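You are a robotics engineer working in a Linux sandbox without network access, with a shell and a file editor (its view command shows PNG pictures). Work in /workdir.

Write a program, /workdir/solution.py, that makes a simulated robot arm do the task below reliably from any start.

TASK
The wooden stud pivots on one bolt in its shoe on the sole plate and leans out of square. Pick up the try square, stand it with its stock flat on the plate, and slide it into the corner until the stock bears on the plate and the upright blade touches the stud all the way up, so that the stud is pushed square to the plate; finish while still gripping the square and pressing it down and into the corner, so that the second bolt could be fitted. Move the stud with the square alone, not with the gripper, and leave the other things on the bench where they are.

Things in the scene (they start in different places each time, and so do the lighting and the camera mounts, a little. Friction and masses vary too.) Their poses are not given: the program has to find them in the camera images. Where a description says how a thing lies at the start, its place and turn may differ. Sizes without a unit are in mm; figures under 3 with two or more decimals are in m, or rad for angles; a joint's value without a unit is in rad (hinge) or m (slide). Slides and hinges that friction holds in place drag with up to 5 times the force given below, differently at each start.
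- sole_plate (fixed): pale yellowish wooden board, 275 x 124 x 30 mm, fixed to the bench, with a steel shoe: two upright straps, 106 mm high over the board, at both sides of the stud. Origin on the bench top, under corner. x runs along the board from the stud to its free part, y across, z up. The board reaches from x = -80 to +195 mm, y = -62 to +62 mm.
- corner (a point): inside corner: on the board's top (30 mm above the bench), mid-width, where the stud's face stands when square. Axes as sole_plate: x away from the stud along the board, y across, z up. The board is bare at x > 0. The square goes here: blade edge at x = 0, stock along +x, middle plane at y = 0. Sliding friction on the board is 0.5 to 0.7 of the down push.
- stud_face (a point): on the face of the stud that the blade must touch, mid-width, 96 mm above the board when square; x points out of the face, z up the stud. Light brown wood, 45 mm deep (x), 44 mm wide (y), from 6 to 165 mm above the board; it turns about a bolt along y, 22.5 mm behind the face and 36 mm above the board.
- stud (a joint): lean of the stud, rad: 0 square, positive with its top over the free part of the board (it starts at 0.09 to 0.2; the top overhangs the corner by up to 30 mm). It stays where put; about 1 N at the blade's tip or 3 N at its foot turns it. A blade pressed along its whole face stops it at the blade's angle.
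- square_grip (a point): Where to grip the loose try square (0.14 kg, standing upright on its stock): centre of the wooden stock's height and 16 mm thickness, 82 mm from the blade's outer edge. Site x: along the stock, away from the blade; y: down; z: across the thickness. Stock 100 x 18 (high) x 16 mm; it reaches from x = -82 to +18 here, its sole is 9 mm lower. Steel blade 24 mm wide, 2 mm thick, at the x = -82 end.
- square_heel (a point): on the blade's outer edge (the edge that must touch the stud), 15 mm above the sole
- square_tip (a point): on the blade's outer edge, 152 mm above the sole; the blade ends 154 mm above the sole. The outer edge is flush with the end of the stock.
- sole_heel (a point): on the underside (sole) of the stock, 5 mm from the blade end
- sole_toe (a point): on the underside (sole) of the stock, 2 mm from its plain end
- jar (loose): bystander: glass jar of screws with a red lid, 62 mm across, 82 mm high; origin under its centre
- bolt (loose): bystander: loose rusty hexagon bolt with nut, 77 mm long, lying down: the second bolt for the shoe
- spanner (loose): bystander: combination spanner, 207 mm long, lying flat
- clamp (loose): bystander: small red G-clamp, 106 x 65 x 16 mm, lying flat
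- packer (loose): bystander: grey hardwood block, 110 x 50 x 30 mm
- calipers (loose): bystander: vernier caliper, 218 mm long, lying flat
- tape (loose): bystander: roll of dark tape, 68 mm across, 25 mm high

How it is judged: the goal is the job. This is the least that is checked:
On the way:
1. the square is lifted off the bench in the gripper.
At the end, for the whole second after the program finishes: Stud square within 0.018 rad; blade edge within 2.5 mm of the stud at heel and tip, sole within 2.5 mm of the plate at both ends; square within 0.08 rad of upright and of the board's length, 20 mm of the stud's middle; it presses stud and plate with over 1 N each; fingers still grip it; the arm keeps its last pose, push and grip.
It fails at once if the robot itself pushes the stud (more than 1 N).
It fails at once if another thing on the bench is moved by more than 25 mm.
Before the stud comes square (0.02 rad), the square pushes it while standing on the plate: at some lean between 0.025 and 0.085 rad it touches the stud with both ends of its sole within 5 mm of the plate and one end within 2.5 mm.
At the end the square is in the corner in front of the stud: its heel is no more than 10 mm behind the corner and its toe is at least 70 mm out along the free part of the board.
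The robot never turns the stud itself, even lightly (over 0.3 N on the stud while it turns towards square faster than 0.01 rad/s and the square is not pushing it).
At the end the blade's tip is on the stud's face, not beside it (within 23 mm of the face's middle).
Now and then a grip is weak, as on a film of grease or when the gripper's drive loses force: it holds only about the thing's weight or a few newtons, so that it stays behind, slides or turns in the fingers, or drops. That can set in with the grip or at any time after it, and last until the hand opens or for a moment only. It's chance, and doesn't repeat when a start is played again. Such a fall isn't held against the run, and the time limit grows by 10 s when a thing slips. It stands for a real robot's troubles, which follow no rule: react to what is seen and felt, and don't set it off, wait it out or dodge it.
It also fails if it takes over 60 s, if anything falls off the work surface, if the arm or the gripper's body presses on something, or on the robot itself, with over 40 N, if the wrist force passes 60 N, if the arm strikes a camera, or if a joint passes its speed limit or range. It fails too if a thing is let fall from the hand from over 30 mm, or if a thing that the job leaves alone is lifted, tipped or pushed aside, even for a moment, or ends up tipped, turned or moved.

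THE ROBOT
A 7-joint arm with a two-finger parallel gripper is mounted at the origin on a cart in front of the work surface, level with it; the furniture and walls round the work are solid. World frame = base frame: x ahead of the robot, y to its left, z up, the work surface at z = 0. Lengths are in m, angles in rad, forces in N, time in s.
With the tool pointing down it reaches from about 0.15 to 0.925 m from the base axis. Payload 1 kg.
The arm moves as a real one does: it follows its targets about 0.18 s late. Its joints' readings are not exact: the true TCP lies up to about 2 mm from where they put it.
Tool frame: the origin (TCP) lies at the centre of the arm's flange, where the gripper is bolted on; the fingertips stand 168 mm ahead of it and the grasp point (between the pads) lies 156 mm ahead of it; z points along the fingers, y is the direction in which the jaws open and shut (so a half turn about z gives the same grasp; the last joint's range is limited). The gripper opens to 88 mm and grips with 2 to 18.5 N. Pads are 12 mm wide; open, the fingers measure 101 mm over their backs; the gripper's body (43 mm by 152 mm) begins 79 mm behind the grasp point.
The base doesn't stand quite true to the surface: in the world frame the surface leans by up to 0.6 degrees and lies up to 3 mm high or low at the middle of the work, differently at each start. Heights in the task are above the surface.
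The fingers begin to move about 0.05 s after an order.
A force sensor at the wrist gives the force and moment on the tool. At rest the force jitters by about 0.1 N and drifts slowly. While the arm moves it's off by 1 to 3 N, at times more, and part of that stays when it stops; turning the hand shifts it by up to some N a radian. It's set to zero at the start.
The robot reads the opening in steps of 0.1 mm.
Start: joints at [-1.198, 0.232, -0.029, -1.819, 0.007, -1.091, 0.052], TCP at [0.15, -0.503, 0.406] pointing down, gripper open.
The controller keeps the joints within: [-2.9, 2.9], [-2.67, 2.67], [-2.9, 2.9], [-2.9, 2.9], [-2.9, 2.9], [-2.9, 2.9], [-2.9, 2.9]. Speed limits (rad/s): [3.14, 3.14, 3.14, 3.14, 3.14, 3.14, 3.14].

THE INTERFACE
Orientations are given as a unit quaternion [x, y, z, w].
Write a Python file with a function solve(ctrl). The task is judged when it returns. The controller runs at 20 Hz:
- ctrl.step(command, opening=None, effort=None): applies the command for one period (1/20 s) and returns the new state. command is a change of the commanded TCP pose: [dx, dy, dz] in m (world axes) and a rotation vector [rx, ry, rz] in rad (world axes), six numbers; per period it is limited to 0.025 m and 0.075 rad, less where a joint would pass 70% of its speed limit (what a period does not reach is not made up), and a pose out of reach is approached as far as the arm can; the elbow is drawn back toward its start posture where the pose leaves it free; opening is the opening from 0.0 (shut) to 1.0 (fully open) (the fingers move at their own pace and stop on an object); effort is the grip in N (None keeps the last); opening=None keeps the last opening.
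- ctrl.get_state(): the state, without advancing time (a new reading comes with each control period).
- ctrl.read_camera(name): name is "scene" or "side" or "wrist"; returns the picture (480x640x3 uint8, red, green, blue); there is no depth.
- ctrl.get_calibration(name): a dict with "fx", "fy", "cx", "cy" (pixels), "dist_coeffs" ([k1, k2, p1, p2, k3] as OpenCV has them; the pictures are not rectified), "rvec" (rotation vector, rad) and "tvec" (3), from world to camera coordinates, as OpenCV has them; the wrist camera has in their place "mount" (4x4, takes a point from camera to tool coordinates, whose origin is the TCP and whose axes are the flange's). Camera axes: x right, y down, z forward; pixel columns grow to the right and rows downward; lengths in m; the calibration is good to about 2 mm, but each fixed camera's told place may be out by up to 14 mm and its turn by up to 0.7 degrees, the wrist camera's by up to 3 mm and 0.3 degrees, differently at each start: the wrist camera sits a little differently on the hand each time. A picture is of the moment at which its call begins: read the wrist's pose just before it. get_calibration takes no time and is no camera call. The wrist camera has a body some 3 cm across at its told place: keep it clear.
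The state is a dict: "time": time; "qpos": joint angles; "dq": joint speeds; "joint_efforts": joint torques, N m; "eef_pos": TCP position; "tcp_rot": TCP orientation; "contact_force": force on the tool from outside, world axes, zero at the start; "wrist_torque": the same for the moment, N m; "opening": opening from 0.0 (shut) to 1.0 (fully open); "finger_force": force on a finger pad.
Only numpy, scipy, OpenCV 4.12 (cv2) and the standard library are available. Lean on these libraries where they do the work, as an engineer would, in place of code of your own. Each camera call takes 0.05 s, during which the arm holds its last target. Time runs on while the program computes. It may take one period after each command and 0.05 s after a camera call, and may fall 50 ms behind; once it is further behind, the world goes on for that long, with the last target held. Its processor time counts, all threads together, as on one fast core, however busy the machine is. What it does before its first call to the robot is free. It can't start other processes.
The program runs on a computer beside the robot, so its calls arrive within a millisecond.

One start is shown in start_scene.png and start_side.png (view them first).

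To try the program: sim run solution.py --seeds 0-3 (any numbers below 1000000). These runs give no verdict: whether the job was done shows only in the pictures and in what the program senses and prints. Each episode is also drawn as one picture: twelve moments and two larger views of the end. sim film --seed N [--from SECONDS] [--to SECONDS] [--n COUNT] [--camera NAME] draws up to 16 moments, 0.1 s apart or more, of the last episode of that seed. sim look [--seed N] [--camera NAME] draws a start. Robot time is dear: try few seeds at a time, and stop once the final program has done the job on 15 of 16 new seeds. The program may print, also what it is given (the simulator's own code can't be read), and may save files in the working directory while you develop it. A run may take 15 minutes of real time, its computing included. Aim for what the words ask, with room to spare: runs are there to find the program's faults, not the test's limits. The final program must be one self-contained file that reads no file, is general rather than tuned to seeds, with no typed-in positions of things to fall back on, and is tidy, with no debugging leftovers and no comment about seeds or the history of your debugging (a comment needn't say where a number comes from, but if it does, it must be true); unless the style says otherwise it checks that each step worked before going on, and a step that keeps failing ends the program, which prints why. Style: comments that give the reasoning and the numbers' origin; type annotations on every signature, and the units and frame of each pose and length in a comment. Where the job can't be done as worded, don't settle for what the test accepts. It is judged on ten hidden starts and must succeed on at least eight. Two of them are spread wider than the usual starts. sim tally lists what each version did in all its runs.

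View /workdir/start_scene.png

View /workdir/start_side.png

```bash
cd /workdir; ls -la; sim --help; sim run --help; sim look --help; sim film --help; python3 -c "import cv2, scipy, numpy; print(cv2.__version__, scipy.__version__, numpy.__version__)"; nproc
```

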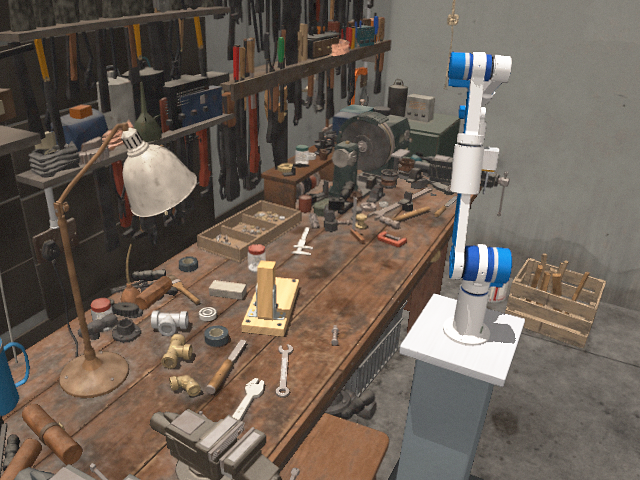

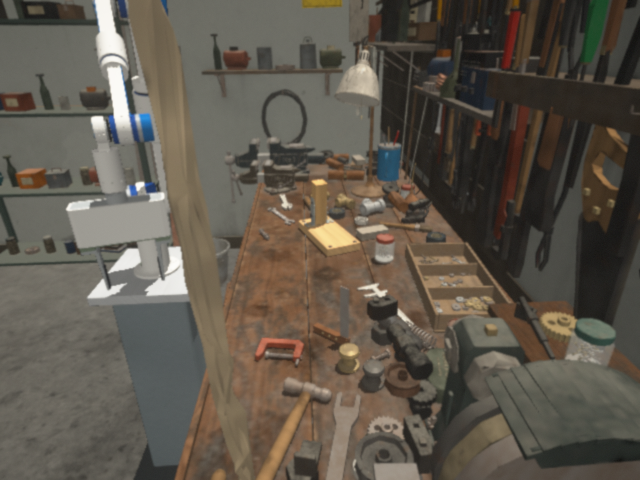

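```text
total 956
drwxr-xr-x  3 agent agent   4096 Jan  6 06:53 .
drwxr-xr-x 23 root  root    4096 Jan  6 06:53 ..
drwxr-xr-x  2 agent agent   4096 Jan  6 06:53 pics
-rw-r--r--  1 agent agent 563081 Jan  1  1970 start_scene.png
-rw-r--r--  1 agent agent 398258 Jan  1  1970 start_side.png
usage: sim [-h] {run,look,film,tally} ...

positional arguments:
  {run,look,film,tally}

options:
  -h, --help            show this help message and exit
usage: sim run [-h] [--seeds SEEDS] [--film] program

positional arguments:
  program

options:
  -h, --help     show this help message and exit
  --seeds SEEDS
  --film
usage: sim look [-h] [--seed SEED] [--camera CAMERA]

options:
  -h, --help       show this help message and exit
  --seed SEED
  --camera CAMERA
usage: sim film [-h] [--seed SEED] [--from START] [--to STOP] [--n N]
                [--camera CAMERA]

options:
  -h, --help       show this help message and exit
  --seed SEED
  --from START
  --to STOP
  --n N
  --camera CAMERA
4.12.0 1.16.1 2.3.5
4
```

```bash
cd /workdir; for s in 0 1 2 3 4 5; do for c in scene side; do sim look --seed $s --camera $c; done; done; sim look --seed 0 --camera wrist; ls pics
cat > probe.py <<'E'
import numpy as np, cv2
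def solve(ctrl):
    np.set_printoptions(precision=4,suppress=True)
    print(ctrl.get_state())
    for n in ("scene","side","wrist"):
        print(n, ctrl.get_calibration(n))
E
sim run probe.py --seeds 0-1
```

```text
picture: /workdir/pics/look_1.png
picture: /workdir/pics/look_2.png
picture: /workdir/pics/look_3.png
picture: /workdir/pics/look_4.png
picture: /workdir/pics/look_5.png
picture: /workdir/pics/look_6.png
picture: /workdir/pics/look_7.png
picture: /workdir/pics/look_8.png
picture: /workdir/pics/look_9.png
picture: /workdir/pics/look_10.png
picture: /workdir/pics/look_11.png
picture: /workdir/pics/look_12.png
picture: /workdir/pics/look_13.png
look_1.png
look_10.png
look_11.png
look_12.png
look_13.png
look_2.png
look_3.png
look_4.png
look_5.png
look_6.png
look_7.png
look_8.png
look_9.png
seed 0: ran (1.3 s)
  peaks (forces smoothed over 0.04 s; joint_speed as a share of its limit): {'wrist_N': 0.01, 'joint_speed': 0.0}
  printed:
    {'time': 0.0, 'qpos': array([-1.1975,  0.2321, -0.0286, -1.8203,  0.0076, -1.0911,  0.0522]), 'dq': array([-0.0011, -0.    , -0.0003,  0.0006,  0.0005,  0.0008,  0.0002]), 'joint_efforts': array([ -0.0587, -10.8497,  -0.3585,   5.8498,  -0.2245,   0.0307,
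             0.0289]), 'eef_pos': array([ 0.15  , -0.5029,  0.4053]), 'tcp_rot': array([ 0.8018, -0.5976, -0.0007, -0.0006]), 'contact_force': array([0., 0., 0.]), 'wrist_torque': array([-0.003 , -0.0019, -0.0045]), 'finger_force': 0.0, 'opening': 1.0006695415342715}
    scene {'fx': 551.501607830326, 'fy': 551.501607830326, 'cx': 305.15432591028554, 'cy': 244.99492893428206, 'dist_coeffs': array([-0.1433,  0.    ,  0.    ,  0.    ,  0.    ]), 'rvec': array([ 0.5473, -2.448 ,  1.4395]), 'tvec': array([0.451 , 0.2062, 1.6124])}
    side {'fx': 422.3011035468398, 'fy': 422.3011035468398, 'cx': 325.3409818382788, 'cy': 239.27402450375524, 'dist_coeffs': array([0.0255, 0.    , 0.    , 0.    , 0.    ]), 'rvec': array([ 1.9817, -0.1018,  0.0274]), 'tvec': array([-0.5384,  0.1262,  1.3465])}
    wrist {'fx': 519.3569877932783, 'fy': 519.3569877932783, 'cx': 316.48239014011534, 'cy': 233.09592549447177, 'dist_coeffs': array([-0.0569,  0.    ,  0.    ,  0.    ,  0.    ]), 'mount': array([[ 0.0005, -0.9679, -0.2515,  0.0663],
           [ 1.    ,  0.0004,  0.0006, -0.0198],
           [-0.0005, -0.2515,  0.9679,  0.0212],
           [ 0.    ,  0.    ,  0.    ,  1.    ]])}
seed 1: ran (1.3 s)
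  peaks (forces smoothed over 0.04 s; joint_speed as a share of its limit): {'wrist_N': 0.01, 'joint_speed': 0.0}
  printed:
    {'time': 0.0, 'qpos': array([-1.1975,  0.2322, -0.0286, -1.8195,  0.0076, -1.0909,  0.0521]), 'dq': array([-0.0004,  0.    ,  0.0011,  0.0002, -0.0001,  0.001 ,  0.0008]), 'joint_efforts': array([  0.0575, -10.8691,  -0.2839,   6.6604,  -0.1881,   0.0395,
             0.0284]), 'eef_pos': array([ 0.1501, -0.5032,  0.4056]), 'tcp_rot': array([ 0.8018, -0.5976, -0.0003, -0.0003]), 'contact_force': array([0., 0., 0.]), 'wrist_torque': array([ 0.0045, -0.0102,  0.003 ]), 'finger_force': 0.0, 'opening': 1.0006695415342715}
    scene {'fx': 551.501607830326, 'fy': 551.501607830326, 'cx': 305.15432591028554, 'cy': 244.99492893428206, 'dist_coeffs': array([-0.1433,  0.    ,  0.    ,  0.    ,  0.    ]), 'rvec': array([ 0.6091, -2.4325,  1.4445]), 'tvec': array([0.5118, 0.214 , 1.6067])}
    side {'fx': 422.3011035468398, 'fy': 422.3011035468398, 'cx': 325.3409818382788, 'cy': 239.27402450375524, 'dist_coeffs': array([0.0255, 0.    , 0.    , 0.    , 0.    ]), 'rvec': array([ 2.0266, -0.0852,  0.0229]), 'tvec': array([-0.5481,  0.0912,  1.3603])}
    wrist {'fx': 519.3569877932783, 'fy': 519.3569877932783, 'cx': 316.48239014011534, 'cy': 233.09592549447177, 'dist_coeffs': array([-0.0569,  0.    ,  0.    ,  0.    ,  0.    ]), 'mount': array([[ 0.0005, -0.9679, -0.2515,  0.0663],
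           [ 1.    ,  0.0004,  0.0006, -0.0198],
           [-0.0005, -0.2515,  0.9679,  0.0212],
           [ 0.    ,  0.    ,  0.    ,  1.    ]])}
2 run
```

```bash
cd /workdir; python3 -c "
import cv2,numpy as np
I=[cv2.imread(f'pics/look_{i}.png') for i in range(1,14)]
print(I[0].shape)
cv2.imwrite('m1.png',np.vstack([np.hstack(I[0:6:2]),np.hstack(I[1:6:2])]))
cv2.imwrite('m2.png',np.vstack([np.hstack(I[6:12:2]),np.hstack(I[7:12:2])]))
"
```

View /workdir/m1.png

View /workdir/m2.png

View /workdir/pics/look_13.png

```text
(480, 640, 3)
```

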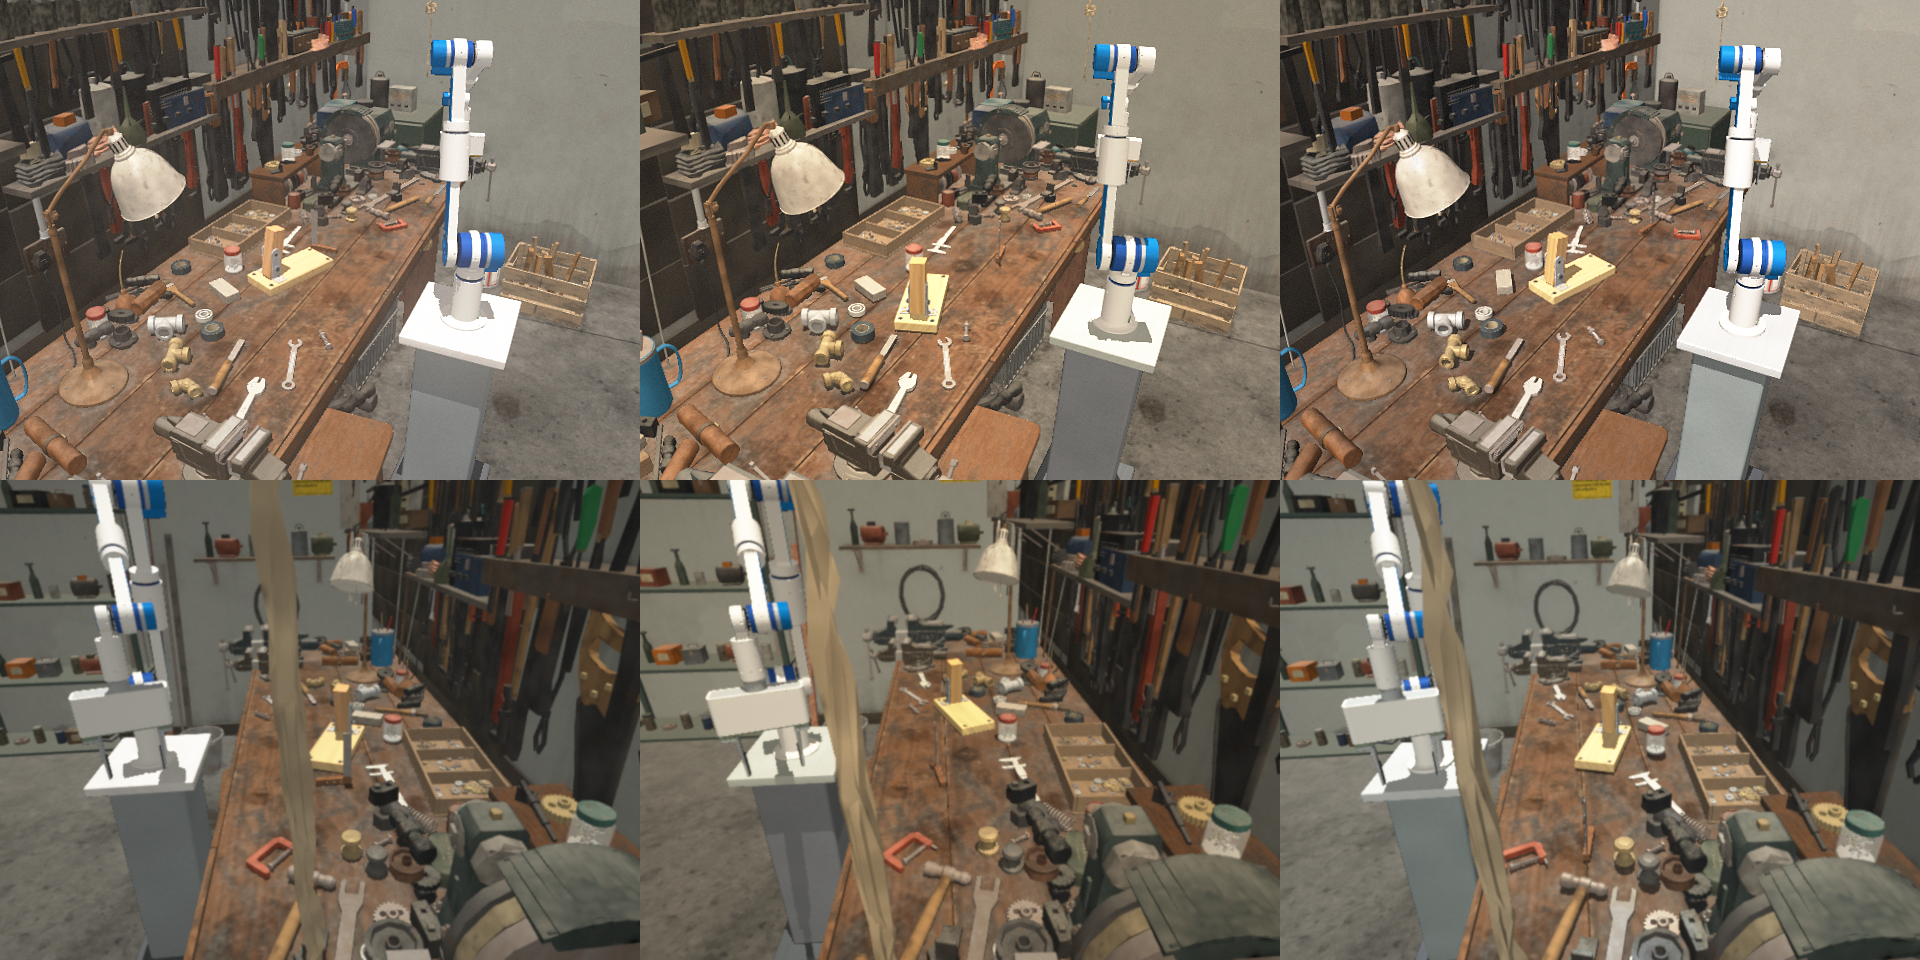

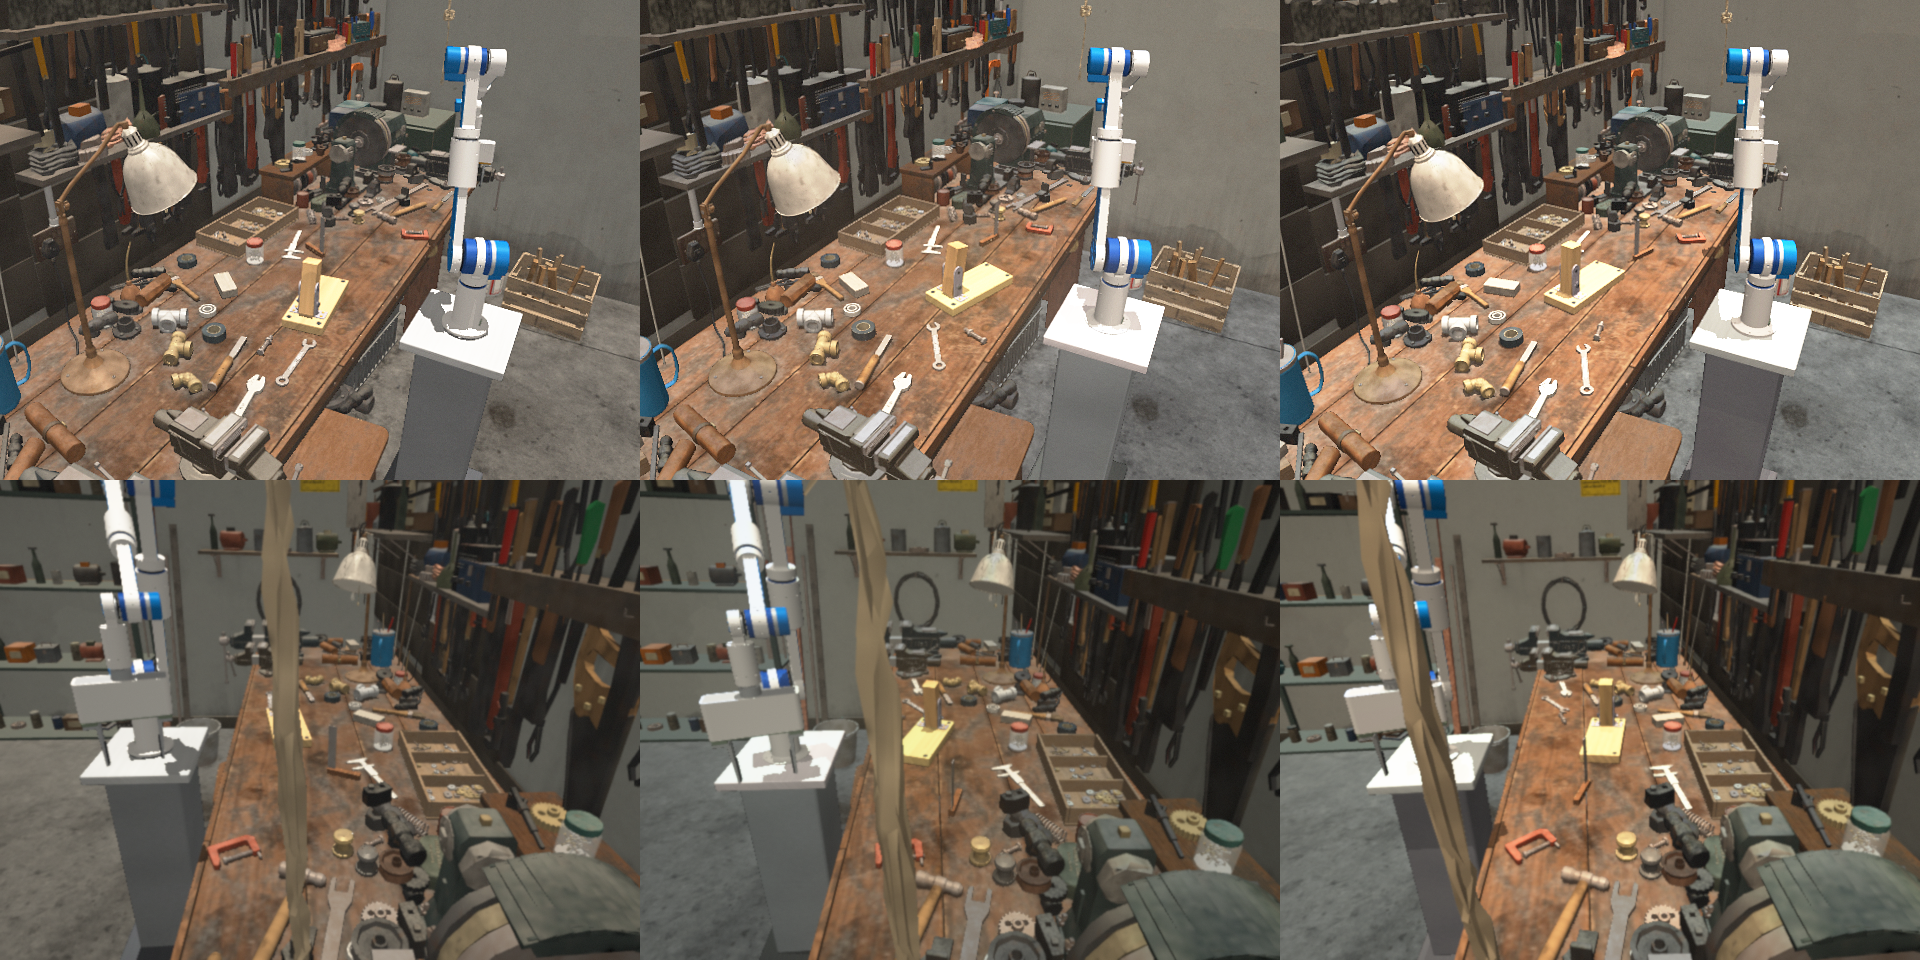

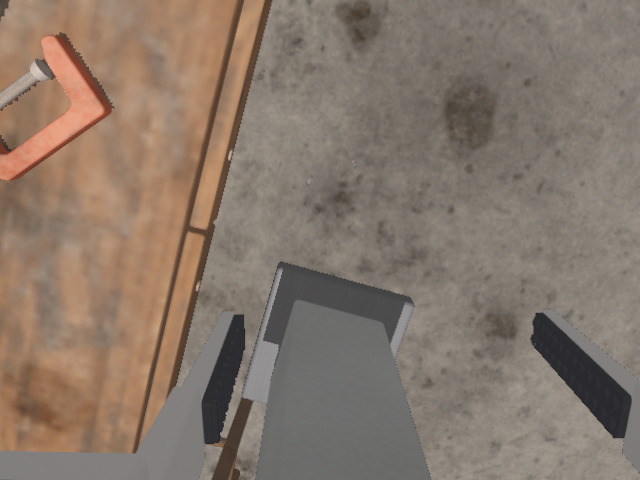

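```bash
cd /workdir; mkdir -p data; cat > probe.py <<'E'
import numpy as np, cv2, pickle, os, time
from scipy.spatial.transform import Rotation as Ro
def down(yaw,tilt=0):
    return Ro.from_euler('z',yaw)*Ro.from_euler('x',np.pi)*Ro.from_euler('y',tilt)
def solve(ctrl):
    s=ctrl.get_state(); cp=s['eef_pos'].copy(); cr=Ro.from_quat(s['tcp_rot'])
    D={'cal':{n:ctrl.get_calibration(n) for n in ("scene","side","wrist")},'views':[],'log':[]}
    for n in ('scene','side'): D[n]=ctrl.read_camera(n)
    def go(p,r):
        nonlocal cp,cr
        p=np.array(p); dp=p-cp; dr=(r*cr.inv()).as_rotvec()
        n=int(max(np.linalg.norm(dp)/0.012,np.linalg.norm(dr)/0.04,6))
        u=np.linspace(0,1,n+1); u=u*u*(3-2*u)
        for d in np.diff(u): D['log'].append(ctrl.step(np.r_[dp*d,dr*d]))
        for i in range(10): D['log'].append(ctrl.step(np.zeros(6)))
        cp,cr=p,r
        s=ctrl.get_state(); D['views'].append((s,ctrl.read_camera('wrist')))
        print(s['time'],np.round(s['eef_pos']-p,4),np.round(s['qpos'],2),np.round(s['contact_force'],2))
    go([0.40,-0.38,0.46],down(-1.57))
    go([0.38,-0.25,0.46],down(-0.3))
    go([0.45,-0.12,0.46],down(-1.57))
    pickle.dump(D,open(f'data/a{len(os.listdir("data")):03d}.pkl','wb'))
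E
sim run probe.py --seeds 0-3; ls data; python3 -c "
import pickle,glob,cv2,numpy as np
R=[np.hstack([v[1] for v in pickle.load(open(f,'rb'))['views']]) for f in sorted(glob.glob('data/a*'))]
cv2.imwrite('m1.png',np.vstack(R)[...,::-1])"
```

View /workdir/m1.png

```text
seed 0: ran (7.3 s)
  peaks (forces smoothed over 0.04 s; joint_speed as a share of its limit): {'wrist_N': 0.46, 'joint_speed': 0.48}
  printed:
    1.75 [-0.0004 -0.0003  0.0007] [-0.78  0.22  0.09 -1.7  -0.02 -1.22  0.89] [ 1.03 -0.1  -0.31]
    3.85 [-0.0003 -0.0002  0.0007] [-0.62  0.04  0.11 -1.91 -0.   -1.19 -0.21] [-3.18 -1.05 -0.15]
    5.95 [-0.0001 -0.0004  0.0007] [-0.29  0.06  0.1  -1.89 -0.01 -1.19  1.38] [ 1.02 -0.33 -0.13]
seed 1: ran (7.3 s)
  peaks (forces smoothed over 0.04 s; joint_speed as a share of its limit): {'wrist_N': 0.46, 'joint_speed': 0.48}
  printed:
    1.75 [-0.0004 -0.0001  0.0005] [-0.78  0.22  0.09 -1.7  -0.02 -1.22  0.89] [-0.53 -0.22  0.03]
    3.85 [-0.0004  0.0001  0.0004] [-0.62  0.04  0.11 -1.91 -0.   -1.19 -0.21] [ 1.1   2.38 -0.37]
    5.95 [-0.0002 -0.0001  0.0004] [-0.29  0.06  0.1  -1.89 -0.01 -1.19  1.38] [-0.77 -0.25 -0.02]
seed 2: ran (7.3 s)
  peaks (forces smoothed over 0.04 s; joint_speed as a share of its limit): {'wrist_N': 0.46, 'joint_speed': 0.48}
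  printed:
    1.75 [-0.0004 -0.0003  0.0007] [-0.78  0.22  0.09 -1.7  -0.02 -1.22  0.89] [-0.3  -0.48 -0.12]
    3.85 [-0.0003 -0.0002  0.0008] [-0.62  0.04  0.11 -1.91 -0.   -1.19 -0.21] [-0.08  0.69  0.41]
    5.95 [-0.0001 -0.0004  0.0007] [-0.29  0.06  0.1  -1.89 -0.01 -1.19  1.38] [-0.27 -0.38  0.15]
seed 3: ran (7.3 s)
  peaks (forces smoothed over 0.04 s; joint_speed as a share of its limit): {'wrist_N': 0.46, 'joint_speed': 0.48}
  printed:
    1.75 [-0.0004 -0.      0.0004] [-0.78  0.22  0.09 -1.7  -0.02 -1.22  0.89] [-0.12 -0.44 -0.16]
    3.85 [-0.0004  0.0001  0.0004] [-0.62  0.04  0.11 -1.91 -0.   -1.19 -0.21] [-0.88  0.01 -0.32]
    5.95 [-0.0003 -0.0001  0.0004] [-0.29  0.06  0.1  -1.89 -0.01 -1.19  1.38] [ 0.25 -0.34 -0.25]
seed 0 drawn, picture: /workdir/pics/film_6_0.png
seed 1 drawn, picture: /workdir/pics/film_6_1.png
seed 2 drawn, picture: /workdir/pics/film_6_2.png
seed 3 drawn, picture: /workdir/pics/film_6_3.png
4 run
a000.pkl
a001.pkl
a002.pkl
a003.pkl
```

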